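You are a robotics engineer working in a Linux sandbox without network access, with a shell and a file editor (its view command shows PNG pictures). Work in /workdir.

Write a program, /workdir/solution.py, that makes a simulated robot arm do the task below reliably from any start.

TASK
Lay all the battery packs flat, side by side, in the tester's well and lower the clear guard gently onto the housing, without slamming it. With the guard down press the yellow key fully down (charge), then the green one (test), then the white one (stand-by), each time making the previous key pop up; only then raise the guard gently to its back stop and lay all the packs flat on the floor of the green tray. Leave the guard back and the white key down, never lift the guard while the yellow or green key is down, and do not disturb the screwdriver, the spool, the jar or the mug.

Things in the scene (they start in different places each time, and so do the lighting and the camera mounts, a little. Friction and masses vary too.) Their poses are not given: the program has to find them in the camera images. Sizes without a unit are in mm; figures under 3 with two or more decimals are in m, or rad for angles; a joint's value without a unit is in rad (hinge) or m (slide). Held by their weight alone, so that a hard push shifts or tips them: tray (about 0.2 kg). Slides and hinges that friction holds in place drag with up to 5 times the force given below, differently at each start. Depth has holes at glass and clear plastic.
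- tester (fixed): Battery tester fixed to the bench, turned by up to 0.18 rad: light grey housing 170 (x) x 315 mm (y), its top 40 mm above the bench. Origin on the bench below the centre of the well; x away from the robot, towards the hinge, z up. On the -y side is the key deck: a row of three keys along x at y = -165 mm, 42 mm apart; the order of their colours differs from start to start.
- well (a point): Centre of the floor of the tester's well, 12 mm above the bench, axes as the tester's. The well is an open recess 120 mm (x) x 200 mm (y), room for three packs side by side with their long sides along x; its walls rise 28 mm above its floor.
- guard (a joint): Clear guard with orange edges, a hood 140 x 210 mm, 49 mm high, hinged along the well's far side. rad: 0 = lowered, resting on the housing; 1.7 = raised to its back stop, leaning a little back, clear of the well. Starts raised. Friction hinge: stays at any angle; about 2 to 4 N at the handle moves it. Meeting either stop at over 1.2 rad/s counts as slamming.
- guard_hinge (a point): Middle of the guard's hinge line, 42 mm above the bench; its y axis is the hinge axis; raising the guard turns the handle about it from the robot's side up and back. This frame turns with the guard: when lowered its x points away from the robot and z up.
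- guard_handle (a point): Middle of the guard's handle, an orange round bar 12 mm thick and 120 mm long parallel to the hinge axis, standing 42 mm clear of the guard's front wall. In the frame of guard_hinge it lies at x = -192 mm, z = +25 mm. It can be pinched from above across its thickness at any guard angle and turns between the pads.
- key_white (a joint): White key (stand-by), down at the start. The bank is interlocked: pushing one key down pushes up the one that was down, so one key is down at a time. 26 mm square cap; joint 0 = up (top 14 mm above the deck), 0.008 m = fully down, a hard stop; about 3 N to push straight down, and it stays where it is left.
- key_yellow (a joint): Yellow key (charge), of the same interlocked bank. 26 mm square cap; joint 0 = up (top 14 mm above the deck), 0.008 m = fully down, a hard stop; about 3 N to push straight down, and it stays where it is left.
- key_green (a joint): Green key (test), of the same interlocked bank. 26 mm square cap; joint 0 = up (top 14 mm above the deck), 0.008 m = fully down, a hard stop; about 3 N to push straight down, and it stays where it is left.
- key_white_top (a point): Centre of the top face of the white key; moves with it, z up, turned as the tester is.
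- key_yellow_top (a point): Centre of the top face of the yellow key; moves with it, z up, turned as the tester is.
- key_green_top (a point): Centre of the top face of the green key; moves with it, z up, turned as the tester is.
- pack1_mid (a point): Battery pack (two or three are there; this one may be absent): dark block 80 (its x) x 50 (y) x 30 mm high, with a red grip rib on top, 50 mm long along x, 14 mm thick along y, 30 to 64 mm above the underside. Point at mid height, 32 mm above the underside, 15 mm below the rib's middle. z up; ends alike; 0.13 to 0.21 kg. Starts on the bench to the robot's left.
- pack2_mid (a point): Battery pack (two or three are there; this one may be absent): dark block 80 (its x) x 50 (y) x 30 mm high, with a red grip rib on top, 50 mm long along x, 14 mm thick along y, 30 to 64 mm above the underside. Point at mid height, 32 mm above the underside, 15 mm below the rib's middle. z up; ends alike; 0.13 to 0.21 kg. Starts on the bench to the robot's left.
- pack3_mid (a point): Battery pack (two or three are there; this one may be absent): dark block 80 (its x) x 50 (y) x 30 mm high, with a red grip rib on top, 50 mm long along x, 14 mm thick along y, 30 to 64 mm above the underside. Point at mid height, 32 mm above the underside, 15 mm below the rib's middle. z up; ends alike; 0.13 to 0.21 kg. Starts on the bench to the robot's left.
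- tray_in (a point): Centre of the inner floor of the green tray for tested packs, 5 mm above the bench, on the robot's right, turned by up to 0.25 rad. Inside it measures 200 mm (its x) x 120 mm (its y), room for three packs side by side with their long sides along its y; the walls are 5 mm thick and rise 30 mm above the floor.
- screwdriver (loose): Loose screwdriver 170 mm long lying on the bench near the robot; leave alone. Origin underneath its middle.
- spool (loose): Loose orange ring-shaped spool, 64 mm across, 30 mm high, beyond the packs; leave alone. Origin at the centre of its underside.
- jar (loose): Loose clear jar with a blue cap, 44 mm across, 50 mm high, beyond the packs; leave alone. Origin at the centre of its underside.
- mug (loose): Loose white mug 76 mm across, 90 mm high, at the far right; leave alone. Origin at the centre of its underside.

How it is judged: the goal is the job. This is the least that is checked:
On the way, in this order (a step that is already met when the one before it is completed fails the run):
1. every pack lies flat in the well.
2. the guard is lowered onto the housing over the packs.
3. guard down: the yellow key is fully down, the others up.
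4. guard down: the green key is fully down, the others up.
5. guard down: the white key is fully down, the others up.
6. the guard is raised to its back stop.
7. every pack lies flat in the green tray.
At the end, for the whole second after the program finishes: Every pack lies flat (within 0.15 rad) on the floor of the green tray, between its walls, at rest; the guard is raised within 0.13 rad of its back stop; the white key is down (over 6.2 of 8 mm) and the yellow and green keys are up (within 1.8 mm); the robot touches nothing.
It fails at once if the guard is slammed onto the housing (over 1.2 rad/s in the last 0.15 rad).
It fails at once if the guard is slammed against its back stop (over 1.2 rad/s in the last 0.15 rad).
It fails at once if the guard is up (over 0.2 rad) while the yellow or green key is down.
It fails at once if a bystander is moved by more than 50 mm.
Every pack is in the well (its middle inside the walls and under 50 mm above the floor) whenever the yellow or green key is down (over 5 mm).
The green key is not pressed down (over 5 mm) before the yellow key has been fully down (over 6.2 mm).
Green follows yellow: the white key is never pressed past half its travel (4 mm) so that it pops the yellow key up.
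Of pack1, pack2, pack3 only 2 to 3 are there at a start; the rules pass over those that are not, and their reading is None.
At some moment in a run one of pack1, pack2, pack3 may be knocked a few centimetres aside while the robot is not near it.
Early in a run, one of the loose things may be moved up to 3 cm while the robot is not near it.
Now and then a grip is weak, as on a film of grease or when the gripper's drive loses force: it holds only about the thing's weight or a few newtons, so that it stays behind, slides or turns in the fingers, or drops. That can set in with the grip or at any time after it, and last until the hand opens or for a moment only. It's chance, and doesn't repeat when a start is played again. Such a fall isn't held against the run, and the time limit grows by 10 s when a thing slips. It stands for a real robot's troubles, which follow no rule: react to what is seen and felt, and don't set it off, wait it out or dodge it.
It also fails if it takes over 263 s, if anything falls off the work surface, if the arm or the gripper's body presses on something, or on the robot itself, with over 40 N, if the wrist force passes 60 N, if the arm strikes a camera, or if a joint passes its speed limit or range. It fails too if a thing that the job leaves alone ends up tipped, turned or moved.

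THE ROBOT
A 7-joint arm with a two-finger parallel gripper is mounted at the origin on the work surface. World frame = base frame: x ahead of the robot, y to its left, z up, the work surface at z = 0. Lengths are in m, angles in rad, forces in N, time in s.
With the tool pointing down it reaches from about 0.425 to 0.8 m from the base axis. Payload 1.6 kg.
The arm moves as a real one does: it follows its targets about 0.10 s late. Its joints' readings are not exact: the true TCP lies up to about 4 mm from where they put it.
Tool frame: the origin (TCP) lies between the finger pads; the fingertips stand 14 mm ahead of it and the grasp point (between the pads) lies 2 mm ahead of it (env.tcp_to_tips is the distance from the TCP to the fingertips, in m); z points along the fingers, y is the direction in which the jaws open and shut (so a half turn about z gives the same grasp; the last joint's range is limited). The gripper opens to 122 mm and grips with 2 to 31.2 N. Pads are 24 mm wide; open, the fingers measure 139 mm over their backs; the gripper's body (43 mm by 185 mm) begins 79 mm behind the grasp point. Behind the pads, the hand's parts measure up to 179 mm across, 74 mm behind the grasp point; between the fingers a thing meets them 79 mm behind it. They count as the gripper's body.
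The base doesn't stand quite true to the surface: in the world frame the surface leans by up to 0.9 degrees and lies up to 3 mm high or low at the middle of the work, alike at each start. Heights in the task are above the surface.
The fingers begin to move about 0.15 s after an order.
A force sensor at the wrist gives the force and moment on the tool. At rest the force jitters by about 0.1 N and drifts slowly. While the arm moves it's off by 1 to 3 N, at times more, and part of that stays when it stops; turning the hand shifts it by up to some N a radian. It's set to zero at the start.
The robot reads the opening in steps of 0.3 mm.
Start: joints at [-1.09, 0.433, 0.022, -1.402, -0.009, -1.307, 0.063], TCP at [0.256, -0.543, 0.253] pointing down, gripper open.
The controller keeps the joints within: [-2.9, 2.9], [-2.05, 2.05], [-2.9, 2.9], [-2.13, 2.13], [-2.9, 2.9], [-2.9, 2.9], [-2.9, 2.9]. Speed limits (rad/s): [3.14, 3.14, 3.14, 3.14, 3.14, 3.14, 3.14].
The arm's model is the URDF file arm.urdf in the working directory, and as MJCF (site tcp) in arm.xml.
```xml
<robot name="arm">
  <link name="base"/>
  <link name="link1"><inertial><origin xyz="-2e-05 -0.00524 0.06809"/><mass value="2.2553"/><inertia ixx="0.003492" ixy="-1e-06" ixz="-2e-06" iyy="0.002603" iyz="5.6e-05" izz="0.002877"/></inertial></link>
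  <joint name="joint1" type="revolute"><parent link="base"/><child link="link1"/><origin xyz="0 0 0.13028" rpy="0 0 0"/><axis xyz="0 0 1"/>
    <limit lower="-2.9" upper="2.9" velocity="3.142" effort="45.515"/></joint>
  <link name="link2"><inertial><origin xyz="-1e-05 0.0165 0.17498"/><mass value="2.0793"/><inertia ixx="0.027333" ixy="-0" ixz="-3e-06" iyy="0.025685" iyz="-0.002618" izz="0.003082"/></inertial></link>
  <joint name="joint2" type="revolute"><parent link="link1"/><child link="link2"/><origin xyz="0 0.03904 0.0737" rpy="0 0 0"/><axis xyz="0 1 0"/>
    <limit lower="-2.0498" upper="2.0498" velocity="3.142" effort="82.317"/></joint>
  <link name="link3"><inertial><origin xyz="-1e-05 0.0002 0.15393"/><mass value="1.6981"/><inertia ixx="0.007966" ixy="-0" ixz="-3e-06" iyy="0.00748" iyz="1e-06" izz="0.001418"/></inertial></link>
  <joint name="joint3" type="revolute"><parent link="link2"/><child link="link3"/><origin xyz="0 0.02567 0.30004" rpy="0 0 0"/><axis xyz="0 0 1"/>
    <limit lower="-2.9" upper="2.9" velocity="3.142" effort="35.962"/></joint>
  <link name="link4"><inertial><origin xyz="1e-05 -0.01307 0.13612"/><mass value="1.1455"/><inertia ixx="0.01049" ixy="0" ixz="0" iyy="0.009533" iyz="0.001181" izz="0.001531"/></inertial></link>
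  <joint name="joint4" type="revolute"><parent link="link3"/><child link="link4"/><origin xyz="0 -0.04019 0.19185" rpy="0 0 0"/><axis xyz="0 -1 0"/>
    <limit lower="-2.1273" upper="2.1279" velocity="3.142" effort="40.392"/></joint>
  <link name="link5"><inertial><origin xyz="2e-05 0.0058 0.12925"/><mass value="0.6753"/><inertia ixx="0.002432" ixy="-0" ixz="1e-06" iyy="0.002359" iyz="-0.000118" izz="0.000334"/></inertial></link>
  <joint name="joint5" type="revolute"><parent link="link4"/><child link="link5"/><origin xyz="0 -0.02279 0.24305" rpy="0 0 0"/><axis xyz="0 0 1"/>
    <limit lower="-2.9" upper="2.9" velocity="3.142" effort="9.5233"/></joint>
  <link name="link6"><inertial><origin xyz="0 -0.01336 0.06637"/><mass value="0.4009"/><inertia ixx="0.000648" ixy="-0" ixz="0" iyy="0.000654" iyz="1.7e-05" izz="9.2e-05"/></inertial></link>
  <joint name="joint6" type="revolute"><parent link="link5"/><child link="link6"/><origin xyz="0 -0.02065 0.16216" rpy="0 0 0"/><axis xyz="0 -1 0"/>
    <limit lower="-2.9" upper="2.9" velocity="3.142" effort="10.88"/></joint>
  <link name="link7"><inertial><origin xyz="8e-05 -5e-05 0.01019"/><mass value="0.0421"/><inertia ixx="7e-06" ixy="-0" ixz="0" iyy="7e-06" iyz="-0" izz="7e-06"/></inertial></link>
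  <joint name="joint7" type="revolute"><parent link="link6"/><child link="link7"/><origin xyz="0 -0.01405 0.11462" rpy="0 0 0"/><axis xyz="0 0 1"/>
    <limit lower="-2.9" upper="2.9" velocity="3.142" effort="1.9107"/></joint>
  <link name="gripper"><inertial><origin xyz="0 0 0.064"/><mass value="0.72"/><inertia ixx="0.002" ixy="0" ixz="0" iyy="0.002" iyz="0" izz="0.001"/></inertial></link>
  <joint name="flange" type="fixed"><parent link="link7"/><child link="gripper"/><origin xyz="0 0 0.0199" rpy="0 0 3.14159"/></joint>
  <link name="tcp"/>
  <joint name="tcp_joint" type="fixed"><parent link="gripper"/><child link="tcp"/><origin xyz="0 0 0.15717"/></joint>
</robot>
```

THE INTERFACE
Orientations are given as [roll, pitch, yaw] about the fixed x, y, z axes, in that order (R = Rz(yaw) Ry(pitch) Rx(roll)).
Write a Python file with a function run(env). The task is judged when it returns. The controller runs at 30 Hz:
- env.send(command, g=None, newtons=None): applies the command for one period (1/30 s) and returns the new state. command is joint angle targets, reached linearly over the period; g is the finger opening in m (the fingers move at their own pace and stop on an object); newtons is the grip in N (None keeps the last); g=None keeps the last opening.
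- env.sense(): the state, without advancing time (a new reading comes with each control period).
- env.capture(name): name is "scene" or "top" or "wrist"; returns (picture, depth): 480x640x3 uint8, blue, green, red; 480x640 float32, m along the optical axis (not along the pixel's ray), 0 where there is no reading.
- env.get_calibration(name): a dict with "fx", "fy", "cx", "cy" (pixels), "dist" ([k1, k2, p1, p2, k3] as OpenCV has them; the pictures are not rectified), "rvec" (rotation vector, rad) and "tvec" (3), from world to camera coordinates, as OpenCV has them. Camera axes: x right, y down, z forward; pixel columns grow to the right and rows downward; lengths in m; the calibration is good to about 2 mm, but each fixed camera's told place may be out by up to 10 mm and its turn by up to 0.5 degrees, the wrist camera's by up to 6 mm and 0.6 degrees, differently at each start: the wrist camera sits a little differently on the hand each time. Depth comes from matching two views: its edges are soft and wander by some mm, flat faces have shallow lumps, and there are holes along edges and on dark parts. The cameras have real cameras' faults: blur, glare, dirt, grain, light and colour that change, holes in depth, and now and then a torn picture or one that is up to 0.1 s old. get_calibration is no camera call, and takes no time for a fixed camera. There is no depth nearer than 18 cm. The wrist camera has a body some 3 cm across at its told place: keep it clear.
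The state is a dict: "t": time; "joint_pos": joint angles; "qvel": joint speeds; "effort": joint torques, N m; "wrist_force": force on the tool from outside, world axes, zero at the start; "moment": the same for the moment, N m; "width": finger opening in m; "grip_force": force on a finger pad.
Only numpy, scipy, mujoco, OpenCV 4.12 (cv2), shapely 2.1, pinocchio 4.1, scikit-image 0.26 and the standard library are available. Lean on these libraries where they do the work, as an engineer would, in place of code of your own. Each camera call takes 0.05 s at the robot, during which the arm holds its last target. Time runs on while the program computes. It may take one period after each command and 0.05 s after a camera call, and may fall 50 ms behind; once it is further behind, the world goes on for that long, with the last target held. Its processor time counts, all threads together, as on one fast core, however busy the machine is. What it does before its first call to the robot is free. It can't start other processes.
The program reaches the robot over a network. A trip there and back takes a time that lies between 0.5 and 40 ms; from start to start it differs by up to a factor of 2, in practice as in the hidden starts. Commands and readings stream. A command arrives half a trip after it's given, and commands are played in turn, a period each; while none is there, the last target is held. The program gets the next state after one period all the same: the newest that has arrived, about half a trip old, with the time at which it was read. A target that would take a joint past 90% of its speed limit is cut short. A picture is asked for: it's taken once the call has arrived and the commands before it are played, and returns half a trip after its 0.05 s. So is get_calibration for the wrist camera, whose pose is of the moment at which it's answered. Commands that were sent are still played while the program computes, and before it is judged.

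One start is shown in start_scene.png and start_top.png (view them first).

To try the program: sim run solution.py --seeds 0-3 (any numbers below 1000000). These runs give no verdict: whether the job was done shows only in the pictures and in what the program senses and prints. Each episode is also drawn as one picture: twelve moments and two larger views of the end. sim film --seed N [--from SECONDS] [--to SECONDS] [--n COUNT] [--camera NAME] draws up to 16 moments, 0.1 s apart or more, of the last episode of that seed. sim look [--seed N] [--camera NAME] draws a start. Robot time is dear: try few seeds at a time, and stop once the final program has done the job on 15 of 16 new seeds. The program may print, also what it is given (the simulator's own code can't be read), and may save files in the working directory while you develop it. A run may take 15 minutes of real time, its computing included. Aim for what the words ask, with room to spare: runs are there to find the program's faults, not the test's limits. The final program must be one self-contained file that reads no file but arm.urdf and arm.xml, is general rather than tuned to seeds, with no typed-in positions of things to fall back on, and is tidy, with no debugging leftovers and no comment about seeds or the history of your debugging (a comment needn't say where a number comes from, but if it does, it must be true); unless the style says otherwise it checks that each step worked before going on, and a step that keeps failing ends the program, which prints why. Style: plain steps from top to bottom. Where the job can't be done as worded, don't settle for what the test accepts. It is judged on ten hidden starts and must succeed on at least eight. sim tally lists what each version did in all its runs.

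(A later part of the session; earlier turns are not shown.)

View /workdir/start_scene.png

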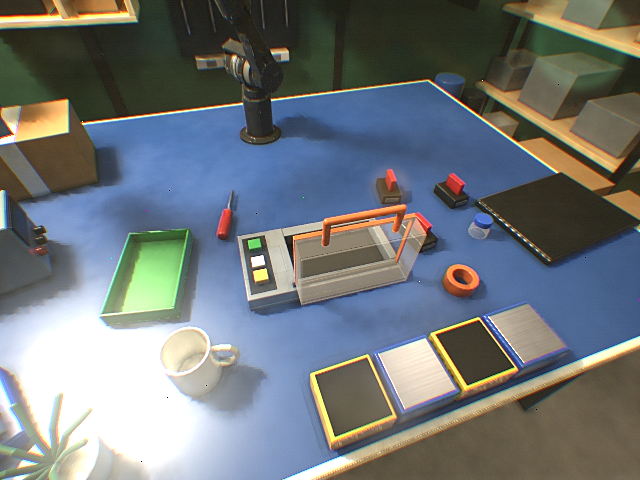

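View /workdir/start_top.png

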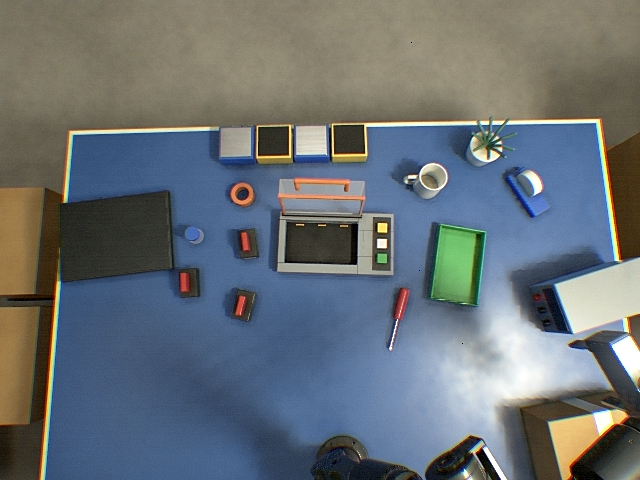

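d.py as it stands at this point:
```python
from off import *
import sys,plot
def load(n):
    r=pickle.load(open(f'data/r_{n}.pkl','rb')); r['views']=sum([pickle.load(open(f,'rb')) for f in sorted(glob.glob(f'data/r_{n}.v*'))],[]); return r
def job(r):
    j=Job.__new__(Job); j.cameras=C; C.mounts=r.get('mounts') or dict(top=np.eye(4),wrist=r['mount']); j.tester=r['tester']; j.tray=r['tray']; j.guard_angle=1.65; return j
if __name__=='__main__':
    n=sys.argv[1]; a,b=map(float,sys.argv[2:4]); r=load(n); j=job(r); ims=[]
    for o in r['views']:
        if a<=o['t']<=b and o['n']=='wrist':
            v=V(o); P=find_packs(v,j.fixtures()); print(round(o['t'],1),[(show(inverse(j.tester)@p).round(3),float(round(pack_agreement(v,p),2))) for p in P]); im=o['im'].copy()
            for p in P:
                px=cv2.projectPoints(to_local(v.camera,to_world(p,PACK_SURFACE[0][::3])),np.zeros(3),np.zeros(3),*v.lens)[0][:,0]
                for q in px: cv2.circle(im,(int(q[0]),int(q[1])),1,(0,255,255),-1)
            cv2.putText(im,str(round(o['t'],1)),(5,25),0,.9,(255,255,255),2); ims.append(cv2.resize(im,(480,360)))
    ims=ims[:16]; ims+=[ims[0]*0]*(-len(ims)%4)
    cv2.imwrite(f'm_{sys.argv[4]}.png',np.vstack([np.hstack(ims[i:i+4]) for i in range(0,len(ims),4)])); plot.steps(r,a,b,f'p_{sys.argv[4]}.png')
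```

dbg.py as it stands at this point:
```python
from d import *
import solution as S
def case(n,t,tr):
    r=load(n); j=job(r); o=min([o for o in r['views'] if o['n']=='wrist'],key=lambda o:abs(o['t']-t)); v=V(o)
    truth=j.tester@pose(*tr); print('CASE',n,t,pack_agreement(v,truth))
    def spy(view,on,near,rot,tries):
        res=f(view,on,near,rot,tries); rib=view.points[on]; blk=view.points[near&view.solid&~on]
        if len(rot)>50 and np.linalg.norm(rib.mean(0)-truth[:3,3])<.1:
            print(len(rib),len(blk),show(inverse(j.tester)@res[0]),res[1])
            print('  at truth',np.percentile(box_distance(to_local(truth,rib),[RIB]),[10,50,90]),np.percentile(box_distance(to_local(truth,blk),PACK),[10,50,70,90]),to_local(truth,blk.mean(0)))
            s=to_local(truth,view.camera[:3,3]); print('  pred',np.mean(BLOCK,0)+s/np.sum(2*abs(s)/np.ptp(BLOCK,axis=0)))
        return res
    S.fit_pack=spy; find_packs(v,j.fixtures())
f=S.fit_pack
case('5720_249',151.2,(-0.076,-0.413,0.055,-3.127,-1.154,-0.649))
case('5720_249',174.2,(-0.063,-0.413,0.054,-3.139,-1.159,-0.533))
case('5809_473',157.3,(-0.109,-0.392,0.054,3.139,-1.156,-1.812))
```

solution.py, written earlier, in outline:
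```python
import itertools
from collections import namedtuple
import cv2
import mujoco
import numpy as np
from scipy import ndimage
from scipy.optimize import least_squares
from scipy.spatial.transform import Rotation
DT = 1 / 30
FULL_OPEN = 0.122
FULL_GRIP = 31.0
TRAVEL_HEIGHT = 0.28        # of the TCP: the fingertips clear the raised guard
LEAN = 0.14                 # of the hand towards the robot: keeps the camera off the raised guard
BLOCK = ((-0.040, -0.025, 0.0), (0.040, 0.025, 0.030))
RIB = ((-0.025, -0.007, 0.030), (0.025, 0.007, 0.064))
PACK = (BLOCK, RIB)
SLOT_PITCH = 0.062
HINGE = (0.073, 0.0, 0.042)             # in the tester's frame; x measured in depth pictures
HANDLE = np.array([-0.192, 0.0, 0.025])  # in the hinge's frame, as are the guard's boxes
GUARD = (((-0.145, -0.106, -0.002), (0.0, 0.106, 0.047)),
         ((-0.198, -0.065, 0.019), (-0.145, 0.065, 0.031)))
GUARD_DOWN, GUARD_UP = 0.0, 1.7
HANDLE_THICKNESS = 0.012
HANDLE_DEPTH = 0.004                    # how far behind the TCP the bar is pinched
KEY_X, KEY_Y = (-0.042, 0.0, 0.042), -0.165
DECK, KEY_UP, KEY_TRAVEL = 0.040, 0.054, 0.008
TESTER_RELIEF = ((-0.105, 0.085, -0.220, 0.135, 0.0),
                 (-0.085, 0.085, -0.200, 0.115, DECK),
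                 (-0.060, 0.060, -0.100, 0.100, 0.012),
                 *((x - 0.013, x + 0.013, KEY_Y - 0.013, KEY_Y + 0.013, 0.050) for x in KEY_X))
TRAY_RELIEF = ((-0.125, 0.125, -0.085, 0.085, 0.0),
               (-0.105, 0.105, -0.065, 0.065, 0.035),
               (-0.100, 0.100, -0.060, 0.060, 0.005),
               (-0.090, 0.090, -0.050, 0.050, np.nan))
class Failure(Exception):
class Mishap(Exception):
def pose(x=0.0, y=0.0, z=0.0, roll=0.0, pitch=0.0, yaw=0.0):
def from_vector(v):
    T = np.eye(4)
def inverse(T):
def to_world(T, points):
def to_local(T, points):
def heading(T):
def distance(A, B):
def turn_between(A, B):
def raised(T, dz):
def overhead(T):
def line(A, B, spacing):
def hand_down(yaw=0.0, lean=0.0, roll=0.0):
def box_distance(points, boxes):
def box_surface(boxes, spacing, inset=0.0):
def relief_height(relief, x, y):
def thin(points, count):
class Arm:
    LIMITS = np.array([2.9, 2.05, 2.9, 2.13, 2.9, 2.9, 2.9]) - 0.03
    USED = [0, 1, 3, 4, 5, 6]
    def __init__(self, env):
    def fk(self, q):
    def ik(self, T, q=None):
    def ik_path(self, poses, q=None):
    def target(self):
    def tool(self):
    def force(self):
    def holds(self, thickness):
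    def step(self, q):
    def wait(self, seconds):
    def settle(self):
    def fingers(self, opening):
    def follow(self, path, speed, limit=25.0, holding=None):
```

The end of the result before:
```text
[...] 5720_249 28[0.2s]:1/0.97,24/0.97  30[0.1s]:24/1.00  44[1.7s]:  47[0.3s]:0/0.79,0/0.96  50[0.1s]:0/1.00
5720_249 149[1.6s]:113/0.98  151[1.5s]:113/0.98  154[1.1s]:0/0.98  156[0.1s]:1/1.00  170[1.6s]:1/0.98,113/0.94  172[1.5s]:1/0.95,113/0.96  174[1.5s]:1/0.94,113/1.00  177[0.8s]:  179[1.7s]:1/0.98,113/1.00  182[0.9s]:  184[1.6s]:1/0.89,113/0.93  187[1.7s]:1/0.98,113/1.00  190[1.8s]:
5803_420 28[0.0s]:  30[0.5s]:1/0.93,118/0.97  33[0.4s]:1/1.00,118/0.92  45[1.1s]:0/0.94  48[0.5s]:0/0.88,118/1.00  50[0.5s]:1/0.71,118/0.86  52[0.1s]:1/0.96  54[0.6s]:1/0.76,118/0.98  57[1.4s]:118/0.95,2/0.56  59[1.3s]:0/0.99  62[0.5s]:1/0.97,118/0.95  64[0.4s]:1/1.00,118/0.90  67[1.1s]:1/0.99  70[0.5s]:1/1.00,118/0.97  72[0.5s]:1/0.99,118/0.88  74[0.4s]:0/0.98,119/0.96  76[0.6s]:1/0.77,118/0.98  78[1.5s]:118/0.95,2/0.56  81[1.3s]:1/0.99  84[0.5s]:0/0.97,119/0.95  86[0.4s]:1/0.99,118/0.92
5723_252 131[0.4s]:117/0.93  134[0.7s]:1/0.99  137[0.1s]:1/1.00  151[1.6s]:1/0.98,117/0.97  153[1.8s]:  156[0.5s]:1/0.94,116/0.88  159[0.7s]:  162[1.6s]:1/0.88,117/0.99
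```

```bash
cd /workdir; mk(){ cat solution.py wrap.txt drops.txt > dev$1.py; echo "Y_IN, Y_OUT, WEAK = $2, $3, $4" >> dev$1.py; }
mk A 0.0 0.14 False; mk B 0.0 0.11 False; mk C 0.135 0.0 False
mv data/r_* old/
sim run devA.py --seeds 2,7 > outA.txt 2>&1 & sim run devB.py --seeds 4 > outB.txt 2>&1 & sim run devC.py --seeds 9 > outC.txt 2>&1; wait; cat outA.txt outB.txt outC.txt
```

```text
seed 2: ran (178.93 s, 6.01 s of it while the program computed)
  peaks (forces smoothed over 0.04 s; joint_speed as a share of its limit): {'wrist_N': 21.39, 'joint_speed': 0.59}
  printed:
       8.3 s  tester found; its three views agree to 0.3 mm
      14.3 s  0 flat in the well
      29.7 s  1 flat in the well
      45.5 s  2 flat in the well
      64.2 s  guard at -0.00 rad
      71.6 s  yellow pressed; keys are down by [0.6 1.1 7.9] mm
      76.7 s  green pressed; keys are down by [8.1 0.6 0.4] mm
      81.8 s  white pressed; keys are down by [0.7 8.3 0.6] mm
      96.4 s  guard at 1.69 rad
      99.4 s  0 flat in the tray
     109.5 s  ### forced drop out at [-0.047 -0.243  0.136]
     111.1 s  the pack slipped out of the fingers
     113.8 s  0 flat in the tray
     133.5 s  0 flat in the tray
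     154.2 s  1 flat in the tray
     177.1 s  2 flat in the tray
     177.1 s  done
    data/r_5802_420 [-1.8 -3.8 -1. ] {'send': 499.8147511482239, 'cap': 96.39838719367981} 632.4900226593018 43
seed 7: ran (219.19 s, 6.47 s of it while the program computed)
  peaks (forces smoothed over 0.04 s; joint_speed as a share of its limit): {'wrist_N': 21.74, 'joint_speed': 0.58}
  printed:
       8.3 s  tester found; its three views agree to 0.3 mm
      14.4 s  0 flat in the well
      29.6 s  1 flat in the well
      49.9 s  2 flat in the well
      67.6 s  3 flat in the well
      81.9 s  guard at -0.00 rad
      89.1 s  yellow pressed; keys are down by [0.8 7.7 1.6] mm
      94.5 s  green pressed; keys are down by [8.4 0.6 0.9] mm
      99.8 s  white pressed; keys are down by [0.8 0.5 8.5] mm
     114.4 s  guard at 1.69 rad
     117.4 s  0 flat in the tray
     127.9 s  ### forced drop out at [-0.075 -0.285  0.134]
     129.5 s  the pack slipped out of the fingers
     132.6 s  0 flat in the tray
     149.4 s  0 flat in the tray
     158.4 s  the pack slipped out of the fingers
     161.8 s  0 flat in the tray
     178.3 s  1 flat in the tray
     198.0 s  2 flat in the tray
     217.3 s  3 flat in the tray
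     217.3 s  done
    data/r_5810_472 [0.5 0.5 0.1] {'send': 631.3513095378876, 'cap': 112.20051860809326} 783.0925521850586 52
seed 2 drawn, picture: /workdir/pics/film_21_2.png
seed 7 drawn, picture: /workdir/pics/film_21_7.png
2 run
seed 4: ran (206.77 s, 7.79 s of it while the program computed)
  peaks (forces smoothed over 0.04 s; joint_speed as a share of its limit): {'wrist_N': 21.28, 'joint_speed': 0.58}
  printed:
       8.4 s  tester found; its three views agree to 0.3 mm
      14.3 s  0 flat in the well
      32.0 s  1 flat in the well
      48.1 s  2 flat in the well
      67.0 s  guard at -0.01 rad
      74.2 s  yellow pressed; keys are down by [8.2 0.7 0.7] mm
      79.2 s  green pressed; keys are down by [0.7 0.7 8.2] mm
      83.9 s  white pressed; keys are down by [0.7 8.3 0.5] mm
      98.8 s  guard at 1.69 rad
     101.6 s  0 flat in the tray
     111.6 s  the pack slipped out of the fingers
     114.6 s  0 flat in the tray
     122.7 s  the pack slipped out of the fingers
     125.6 s  0 flat in the tray
     135.9 s  ### forced drop out at [-0.082 -0.293  0.141]
     137.5 s  the pack slipped out of the fingers
     140.5 s  0 flat in the tray
     160.3 s  0 flat in the tray
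     180.9 s  1 flat in the tray
     204.9 s  2 flat in the tray
     204.9 s  done
    data/r_5722_250 [-1.4  1.7  0.4] {'send': 628.5829591751099, 'cap': 102.483243227005} 775.9382171630859 51
seed 4 drawn, picture: /workdir/pics/film_20_4.png
1 run
seed 9: ran (185.23 s, 5.27 s of it while the program computed)
  peaks (forces smoothed over 0.04 s; joint_speed as a share of its limit): {'wrist_N': 21.33, 'joint_speed': 0.6}
  printed:
       8.3 s  tester found; its three views agree to 0.4 mm
      14.2 s  0 flat in the well
      21.8 s  ### forced drop in at [-0.002  0.133  0.121]
      23.3 s  the pack slipped out of the fingers
      25.2 s  1 flat in the well
      44.7 s  1 flat in the well
      63.9 s  1 flat in the well
      86.2 s  2 flat in the well
     110.5 s  guard at -0.00 rad
     118.2 s  yellow pressed; keys are down by [0.7 7.6 1.3] mm
     123.6 s  green pressed; keys are down by [8.2 0.5 0.5] mm
     129.0 s  white pressed; keys are down by [0.8 0.5 8.2] mm
     143.1 s  guard at 1.69 rad
     145.9 s  0 flat in the tray
     164.3 s  1 flat in the tray
     183.4 s  2 flat in the tray
     183.4 s  done
    data/r_5789_398 [-3.3 -0.3 -0.1] {'send': 509.188618183136, 'cap': 107.18108105659485} 651.1077010631561 46
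seed 9 drawn, picture: /workdir/pics/film_18_9.png
1 run
```

```bash
cd /workdir; python d.py 5789_398 22 100 a; echo; python d.py 5722_250 104 205 b
```

View /workdir/m_a.png

View /workdir/p_a.png

View /workdir/p_b.png

View /workdir/m_b.png

```text
25.3 [(array([ 0.003,  0.052,  0.011, -0.001, -0.001, -0.153]), 0.98)]
27.0 [(array([ 0.001,  0.053,  0.009,  0.004,  0.002, -0.132]), 0.99), (array([-0.159,  0.219, -0.002,  0.003,  0.005, -0.189]), 0.92)]
29.7 [(array([-0.159,  0.219, -0.001,  0.004,  0.002, -0.215]), 1.0)]
44.8 [(array([ 0.003,  0.052,  0.011, -0.   ,  0.003, -0.117]), 1.0)]
48.0 [(array([-0.489,  0.569,  0.   ,  0.005,  0.004, -0.1  ]), 0.99)]
50.4 [(array([-0.489,  0.567, -0.001,  0.002,  0.008, -0.076]), 1.0)]
63.9 [(array([ 0.004,  0.053,  0.011,  0.005, -0.001, -0.145]), 1.0)]
67.5 [(array([-0.428,  0.677, -0.001,  0.005,  0.009, -0.058]), 0.94)]
69.8 [(array([-0.428,  0.676, -0.002,  0.   ,  0.009, -0.063]), 1.0)]
86.2 [(array([-0.003, -0.061,  0.011, -0.   , -0.002,  0.008]), 0.98), (array([ 0.003,  0.052,  0.011,  0.   ,  0.002, -0.152]), 0.99)]
88.8 []
90.9 [(array([ 0.001,  0.053,  0.01 ,  0.   ,  0.001, -0.131]), 0.98), (array([-0.005, -0.06 ,  0.01 , -0.021, -0.001, -0.008]), 0.64)]
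93.7 []
95.3 []

104.2 [(array([-0.003, -0.06 ,  0.011,  0.   , -0.001,  0.029]), 0.95), (array([-0.002,  0.001,  0.011,  0.002,  0.003,  0.   ]), 1.0)]
106.8 [(array([-0.002, -0.   ,  0.011, -0.002, -0.001, -0.027]), 0.99), (array([-0.002, -0.062,  0.011, -0.001,  0.003,  0.014]), 1.0)]
114.6 [(array([-0.001, -0.064,  0.012, -0.002,  0.   ,  0.054]), 0.88)]
117.8 [(array([-0.002, -0.001,  0.011, -0.006, -0.002, -0.005]), 0.98), (array([-0.003, -0.062,  0.011, -0.   ,  0.   ,  0.01 ]), 1.0)]
125.6 []
127.9 [(array([-0.002,  0.   ,  0.012, -0.005, -0.   ,  0.004]), 0.98), (array([-0.006, -0.061,  0.012,  0.006,  0.   ,  0.037]), 0.98)]
130.6 [(array([-0.001, -0.   ,  0.011,  0.   ,  0.001, -0.018]), 1.0), (array([-0.006, -0.062,  0.011,  0.002,  0.   ,  0.009]), 1.0)]
140.6 [(array([-0.089, -0.4  ,  0.054, -3.094, -1.19 , -1.326]), 0.97)]
143.9 [(array([-0.092, -0.396,  0.053, -3.135, -1.19 , -1.297]), 1.0)]
160.3 []
164.3 [(array([-0.004,  0.004,  0.01 ,  0.011,  0.008, -0.013]), 0.79), (array([-0.137,  0.203, -0.001, -0.005,  0.002, -1.525]), 0.98)]
167.3 [(array([-0.002,  0.   ,  0.011,  0.002,  0.002,  0.007]), 1.0)]
181.0 [(array([-0.115, -0.402,  0.006, -0.001, -0.007, -1.495]), 0.99)]
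183.6 []
185.7 [(array([-0.133,  0.2  , -0.   ,  0.001, -0.002, -1.536]), 0.91)]
189.8 [(array([-0.137,  0.202, -0.002,  0.   ,  0.004, -1.499]), 0.99)]
205.0 [(array([ 0.009, -0.397,  0.006,  0.002, -0.005, -1.511]), 0.99), (array([-0.115, -0.402,  0.006,  0.003, -0.007, -1.503]), 0.96)]
```

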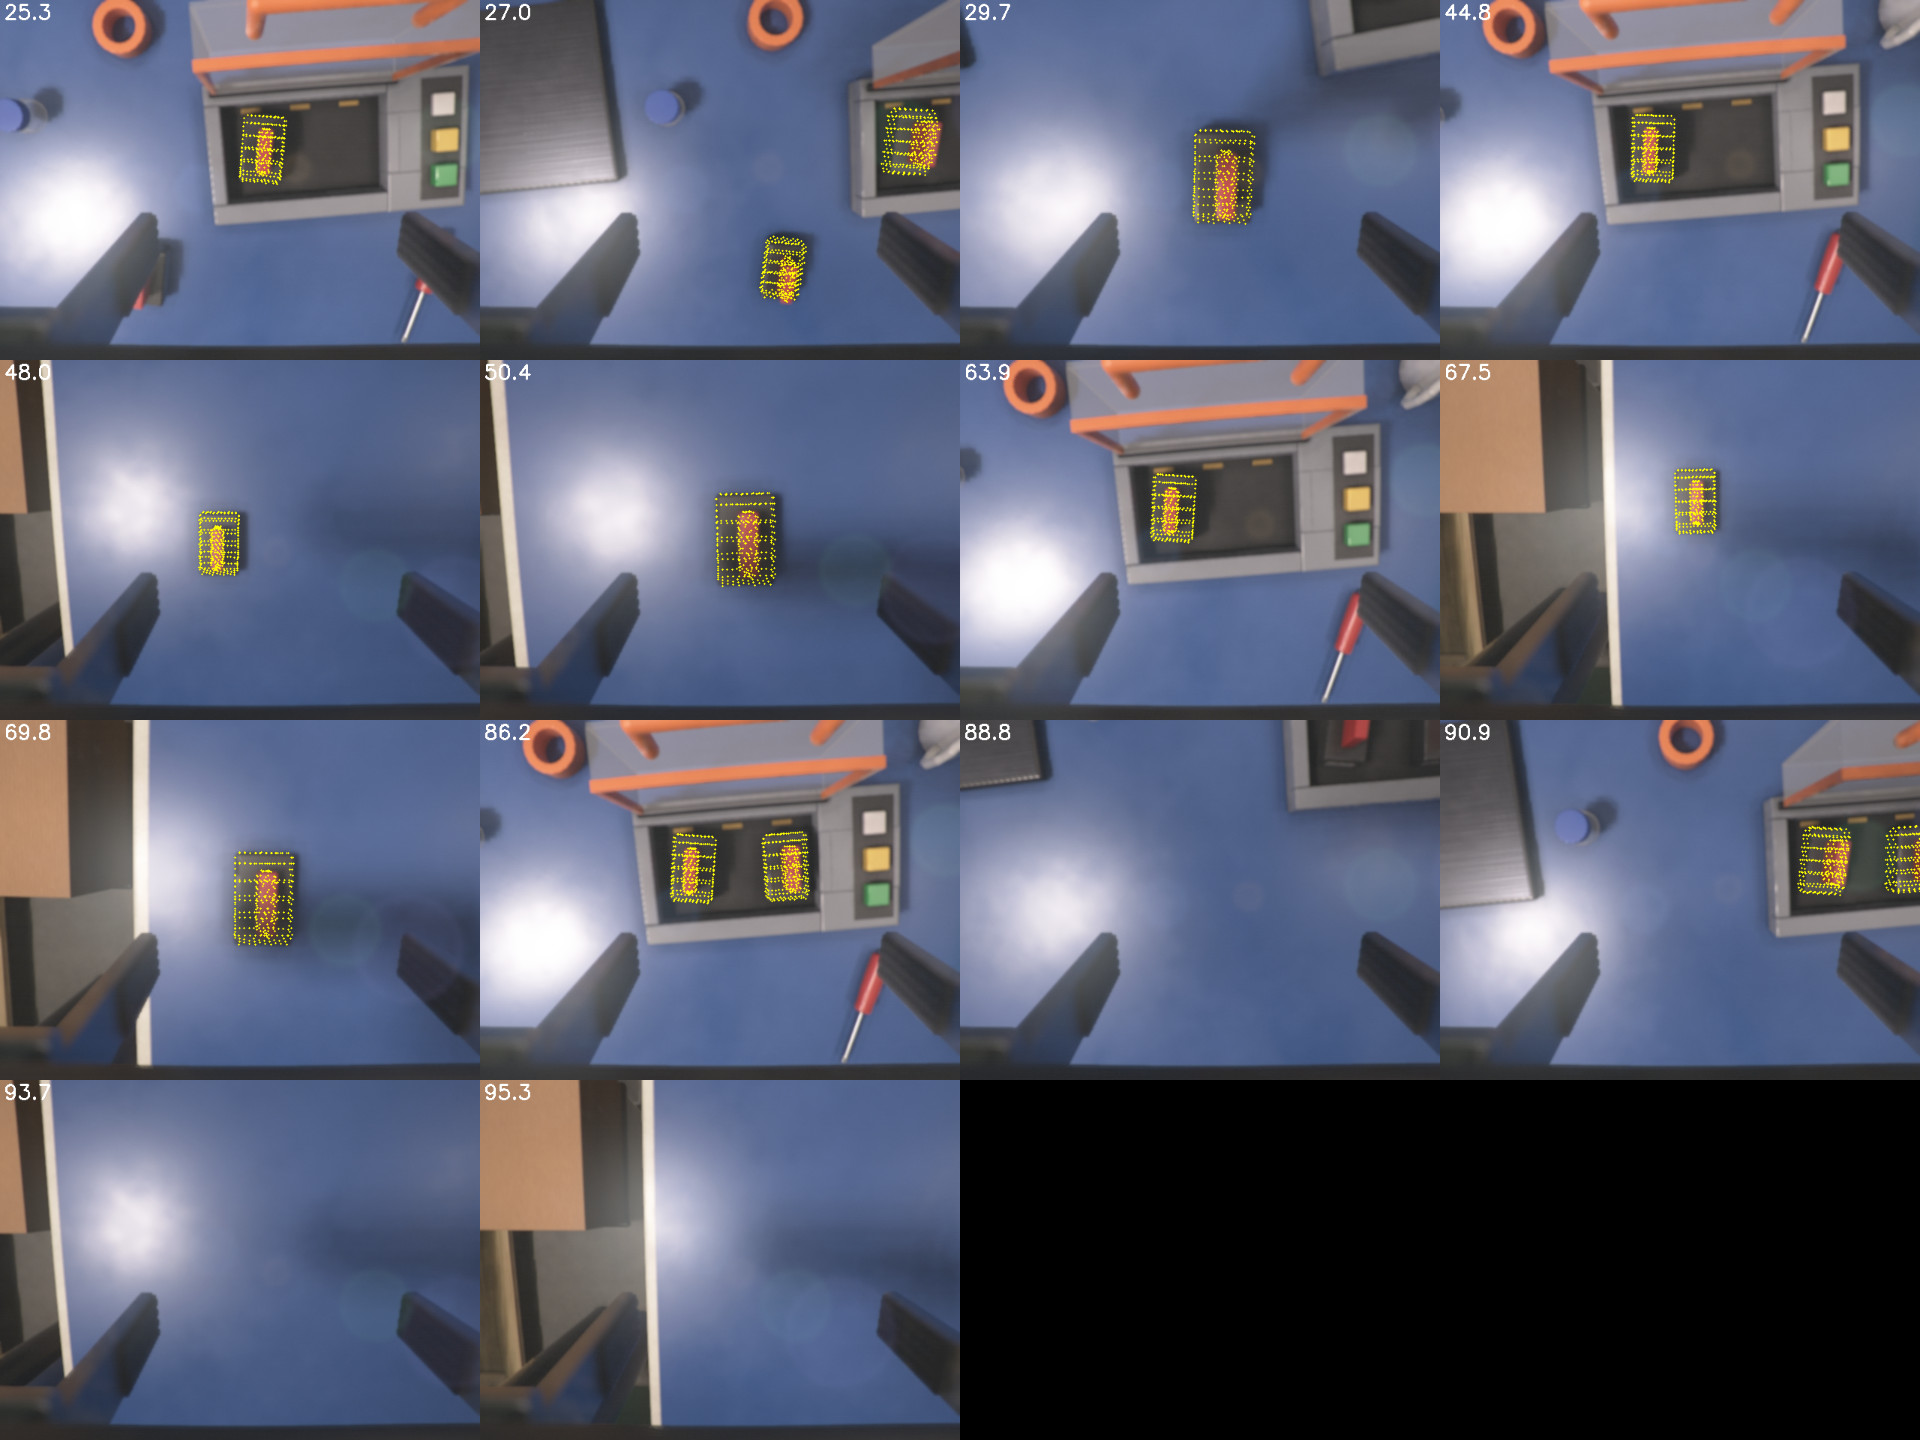

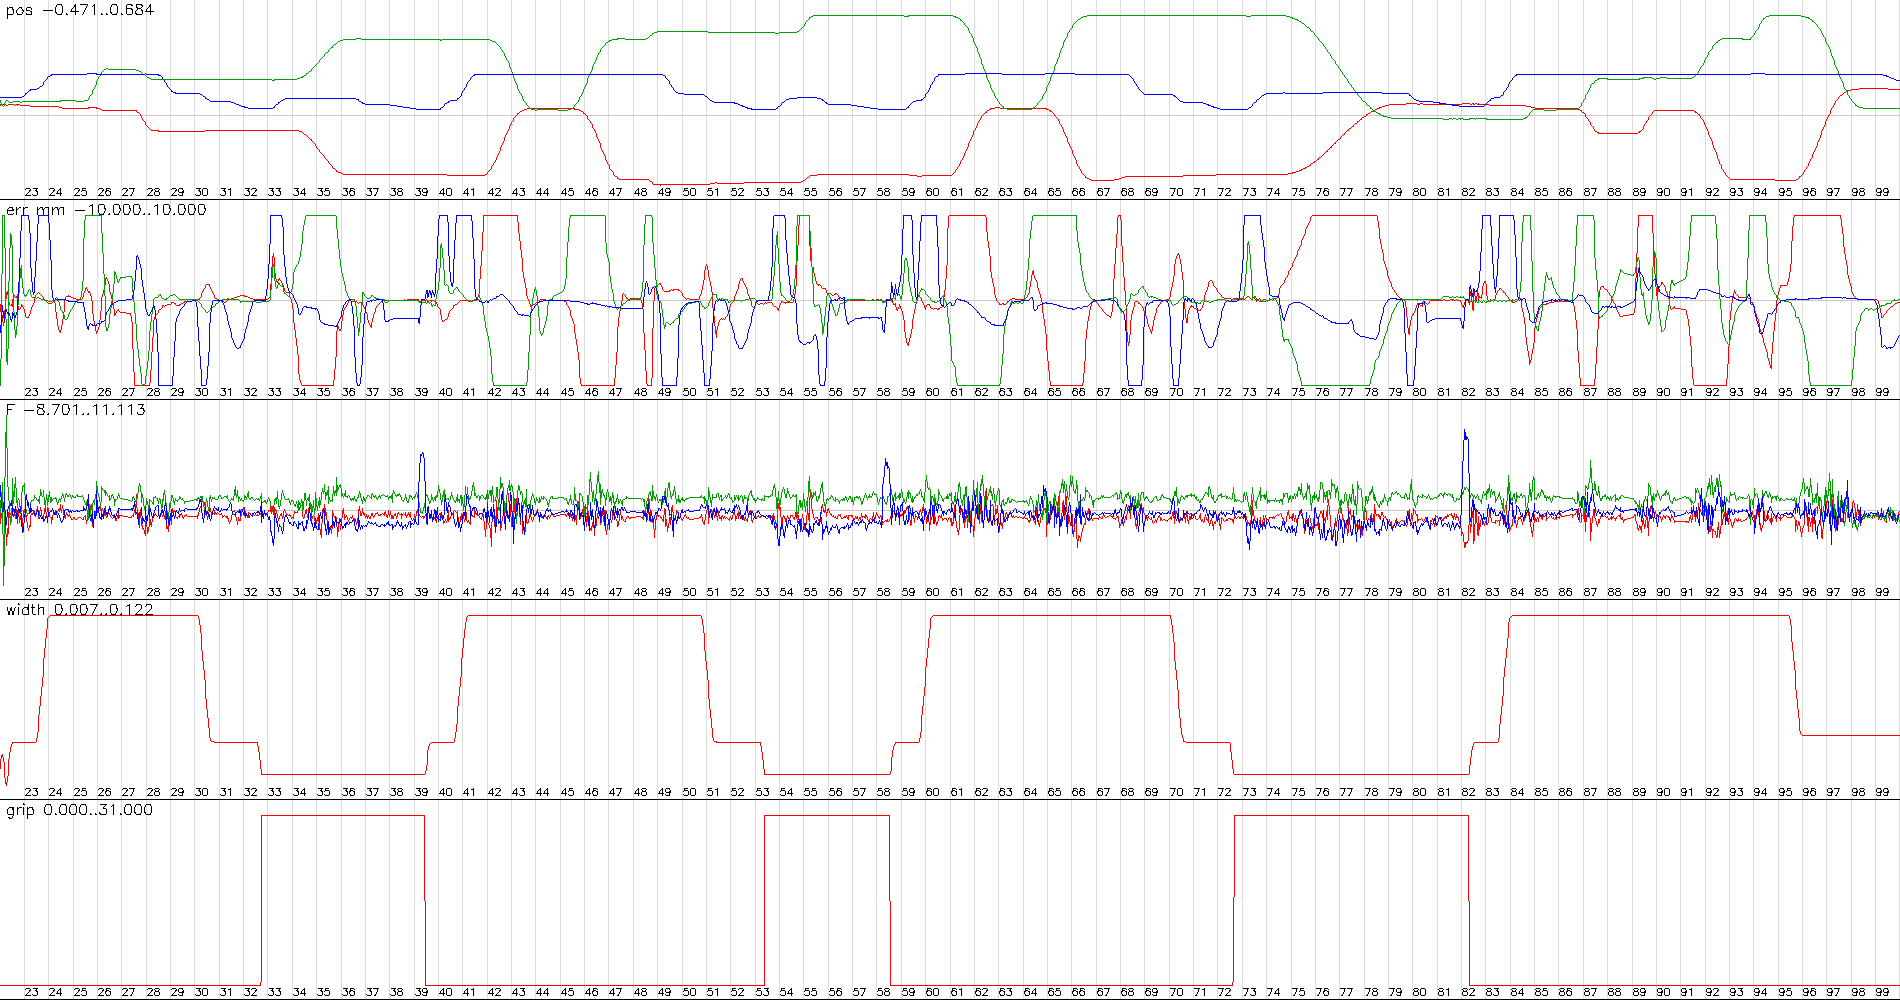

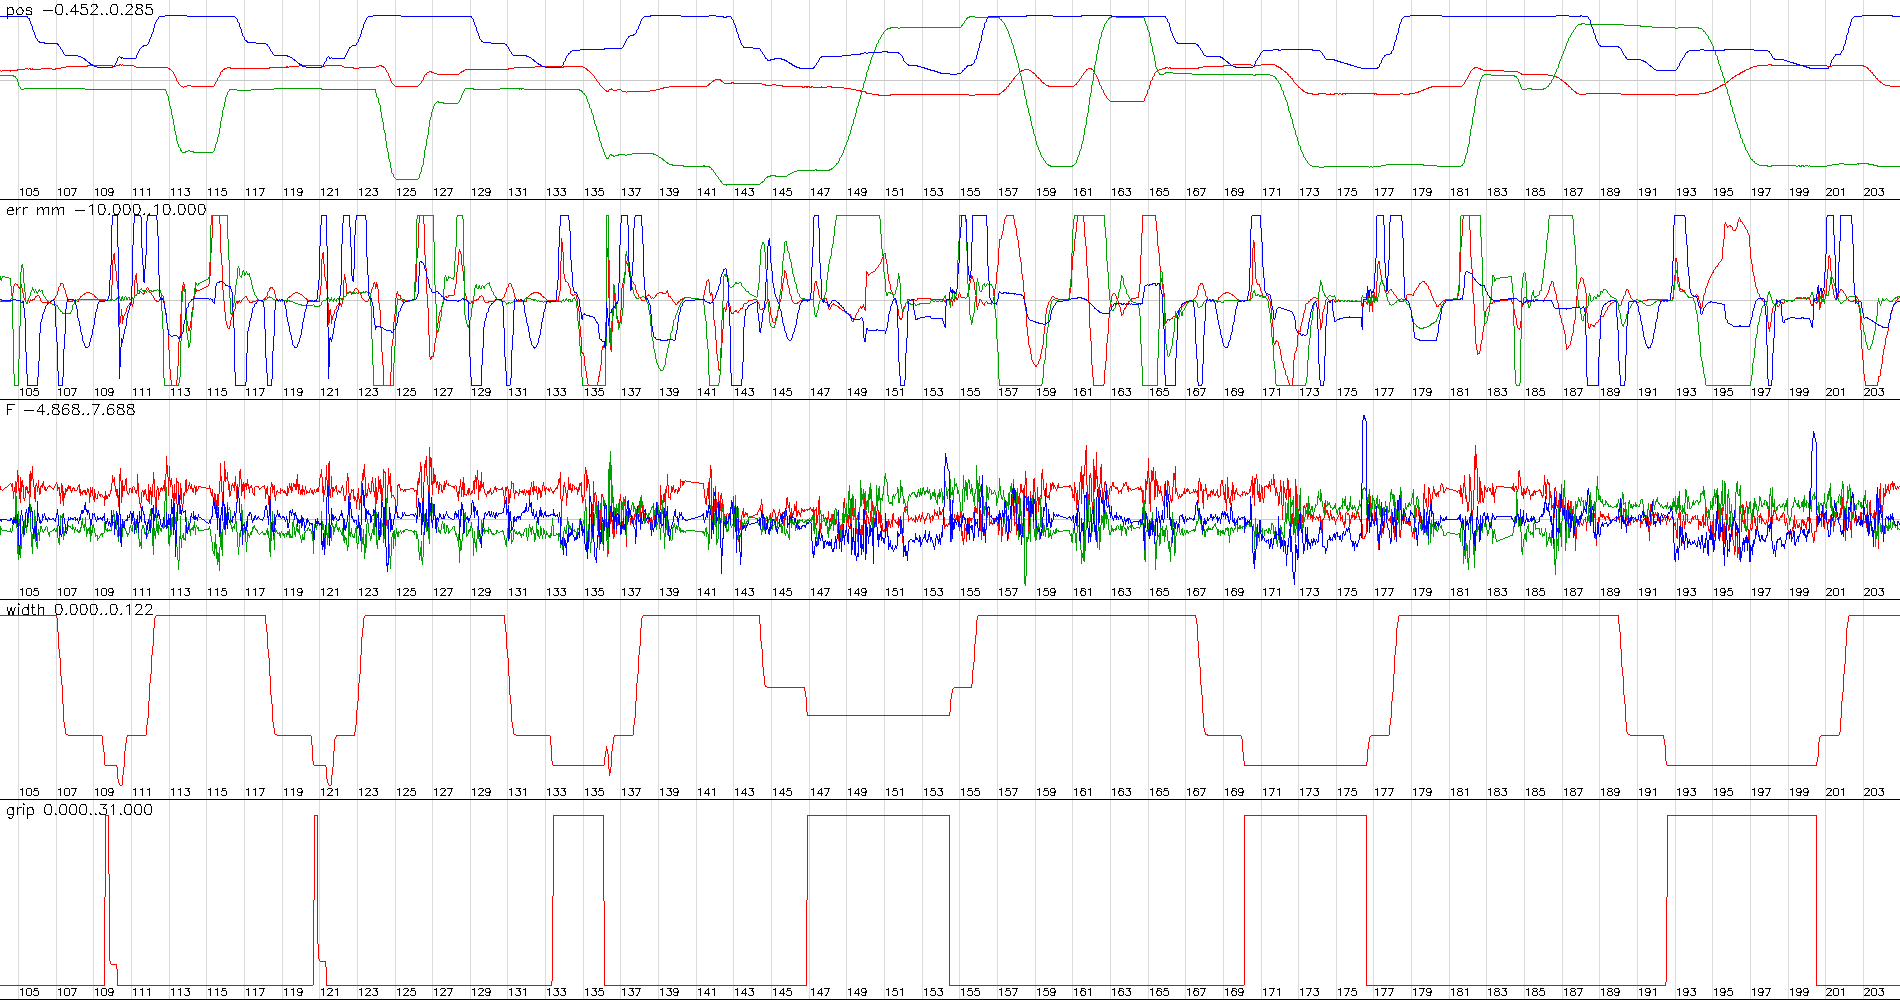

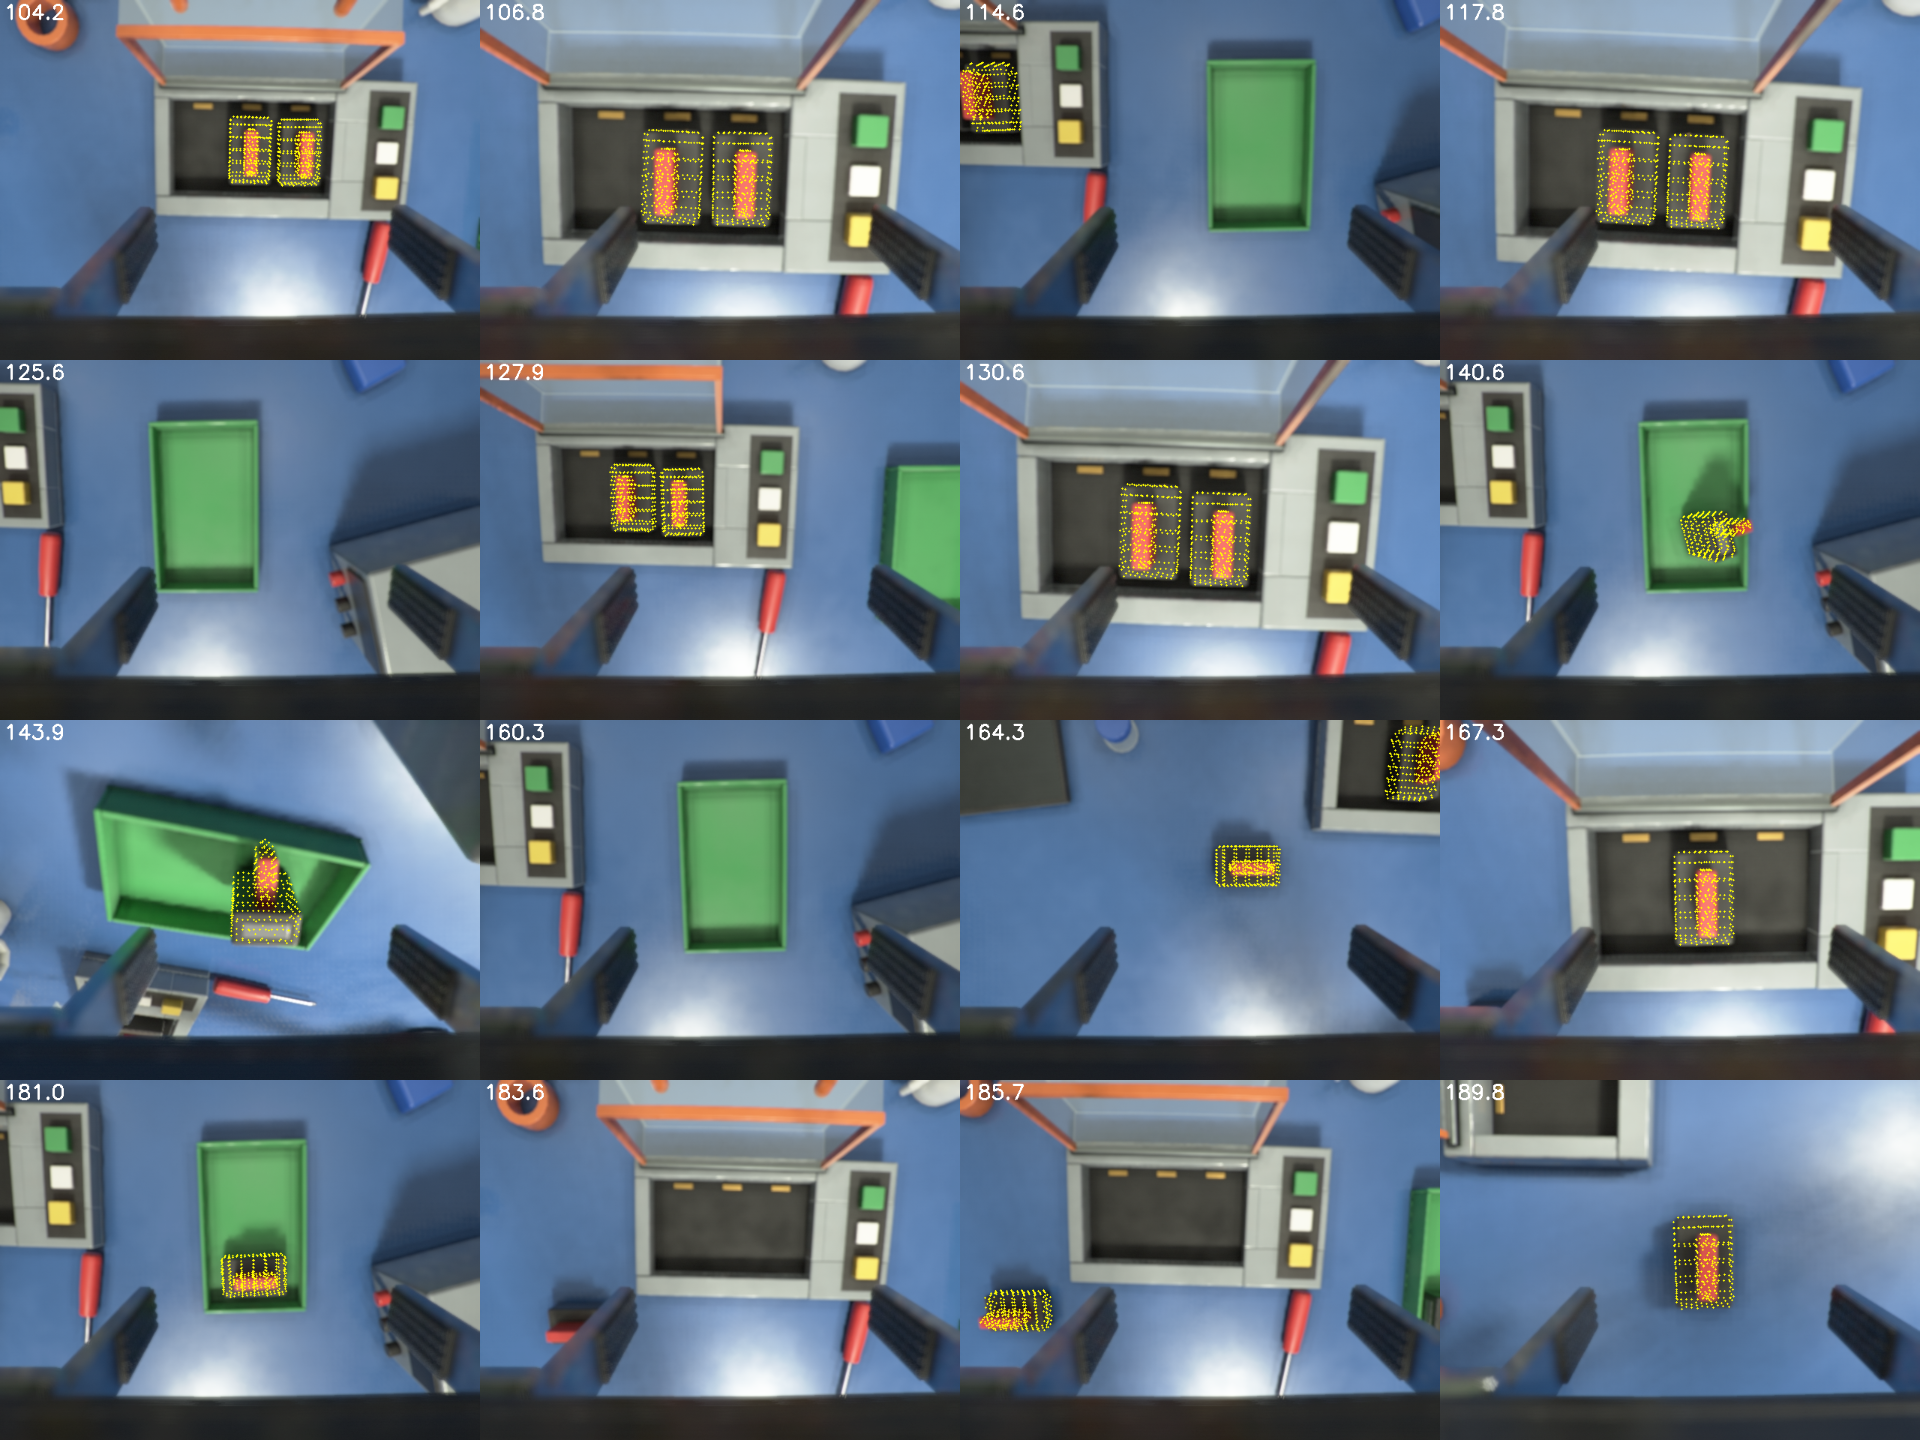

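```bash
cd /workdir; cat > dbg.py <<'E'
from d import *
import solution as S
class Env:
    def sense(s): return dict(joint_pos=np.zeros(7))
r=load('5789_398'); j=job(r); j.arm=Arm(Env())
def at(t,n='wrist'): return V(min([o for o in r['views'] if o['n']==n],key=lambda o:abs(o['t']-t)))
j.guard_angle=find_guard_angle(V([o for o in r['views'] if o['n']=='wrist'][3]),j.tester); print(j.guard_angle, show(j.tester))
views=[at(25.3),at(27),at(29.7)]; packs=find_packs(views[0],j.fixtures()); pack=find_packs(views[2],j.fixtures())[0]
slots=[j.tester@pose(-.004,i*SLOT_PITCH,.012) for i in (-1,0,1)]
print([show(inverse(j.tester)@s) for s in free_slots(slots,pack,packs)])
ob=j.obstacles(pack,views[:-1],views[-1])
oc=Obstacles.clear
def clear(self,poses,boxes):
    ok=oc(self,poses,boxes)
    if not ok:
        for T in poses:
            d=box_distance(to_local(T,self.points),boxes)<0
            if d.sum()>1: print('  blocked',len(boxes),len(poses),'at',show(inverse(j.tester)@T),d.sum(),'pts',to_local(j.tester,self.points[d]).mean(0),'local',to_local(T,self.points[d]).mean(0)); break
    return ok
Obstacles.clear=clear
ip=j.arm.ik_path
def ikp(p,q=None):
    x=ip(p,q)
    if x is None: print('  ik fail',len(p),show(p[0]),show(p[-1]))
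    return x
j.arm.ik_path=ikp
goals=[s@f for s in free_slots(slots,pack,packs) for f in FLIPS]
for g in RIB_GRASPS[:6]:
    print('grasp',show(g.tool)); print(plan_transfer(j.arm,pack,goals,[g],ob) is not None)
top=at(27.2,'top'); im=cv2.resize(np.clip(top.colour,0,255).astype(np.uint8),None,fx=2,fy=2); m=cv2.resize(np.uint8(top.valid&(abs(top.height)<.009))*255,None,fx=2,fy=2)
cv2.imwrite('m.png',np.hstack([im,cv2.cvtColor(m,cv2.COLOR_GRAY2BGR)])); print([show(s) for s in bare_spots(top,pack)])
E
python dbg.py
```

View /workdir/m.png

```text
1.5918505213653382 [ 0.579   0.0399 -0.0004 -0.0079 -0.0096  0.0783]
[array([-0.004, -0.062,  0.012, -0.   ,  0.   , -0.   ])]
grasp [ 0.      0.      0.0526  3.1416 -0.14    0.    ]
  ik fail 10 [ 0.3875  0.248   0.28    3.1401 -0.1488 -0.1368] [ 0.4029  0.2458  0.0482  3.1401 -0.1488 -0.1368]
False
grasp [ 0.      0.      0.0523 -3.1416 -0.07    0.    ]
  blocked 5 9 at [-0.004  -0.062   0.0643 -3.1416 -0.07    0.    ] 10 pts [ 0.0741 -0.0424  0.187 ] local [ 0.0864 -0.0196 -0.117 ]
False
grasp [ 0.      0.      0.0532  3.1416 -0.3     0.    ]
  ik fail 10 [ 0.3713  0.2503  0.28    3.14   -0.3088 -0.1366] [ 0.4029  0.2458  0.0488  3.14   -0.3088 -0.1366]
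False
grasp [0.     0.     0.052  3.1416 0.     0.    ]
  blocked 5 9 at [-0.004  -0.062   0.064   3.1416  0.      0.    ] 20 pts [ 0.0764 -0.0424  0.1844] local [ 0.0804 -0.0196 -0.1204]
False
grasp [ 0.      0.      0.0526  3.1416 -0.14    3.1416]
  ik fail 8 [ 0.5869 -0.0207  0.28   -3.1336 -0.1304 -3.0644] [ 0.5792 -0.0218  0.0646 -3.1336 -0.1304 -3.0644]
False
grasp [ 0.      0.      0.0523 -3.1416 -0.07    3.1416]
  ik fail 9 [ 0.5828 -0.021   0.28   -3.1337 -0.0604 -3.0639] [ 0.5792 -0.0218  0.0644 -3.1337 -0.0604 -3.0639]
False
[array([ 0.1   ,  0.52  , -0.0089, -0.0071, -0.0107,  0.    ]), array([ 0.05  ,  0.48  , -0.0091, -0.0071, -0.0107,  0.    ]), array([ 0.06  ,  0.57  , -0.0096, -0.0071, -0.0107,  0.    ]), array([ 0.63  , -0.24  ,  0.0022, -0.0071, -0.0107,  0.    ])]
```

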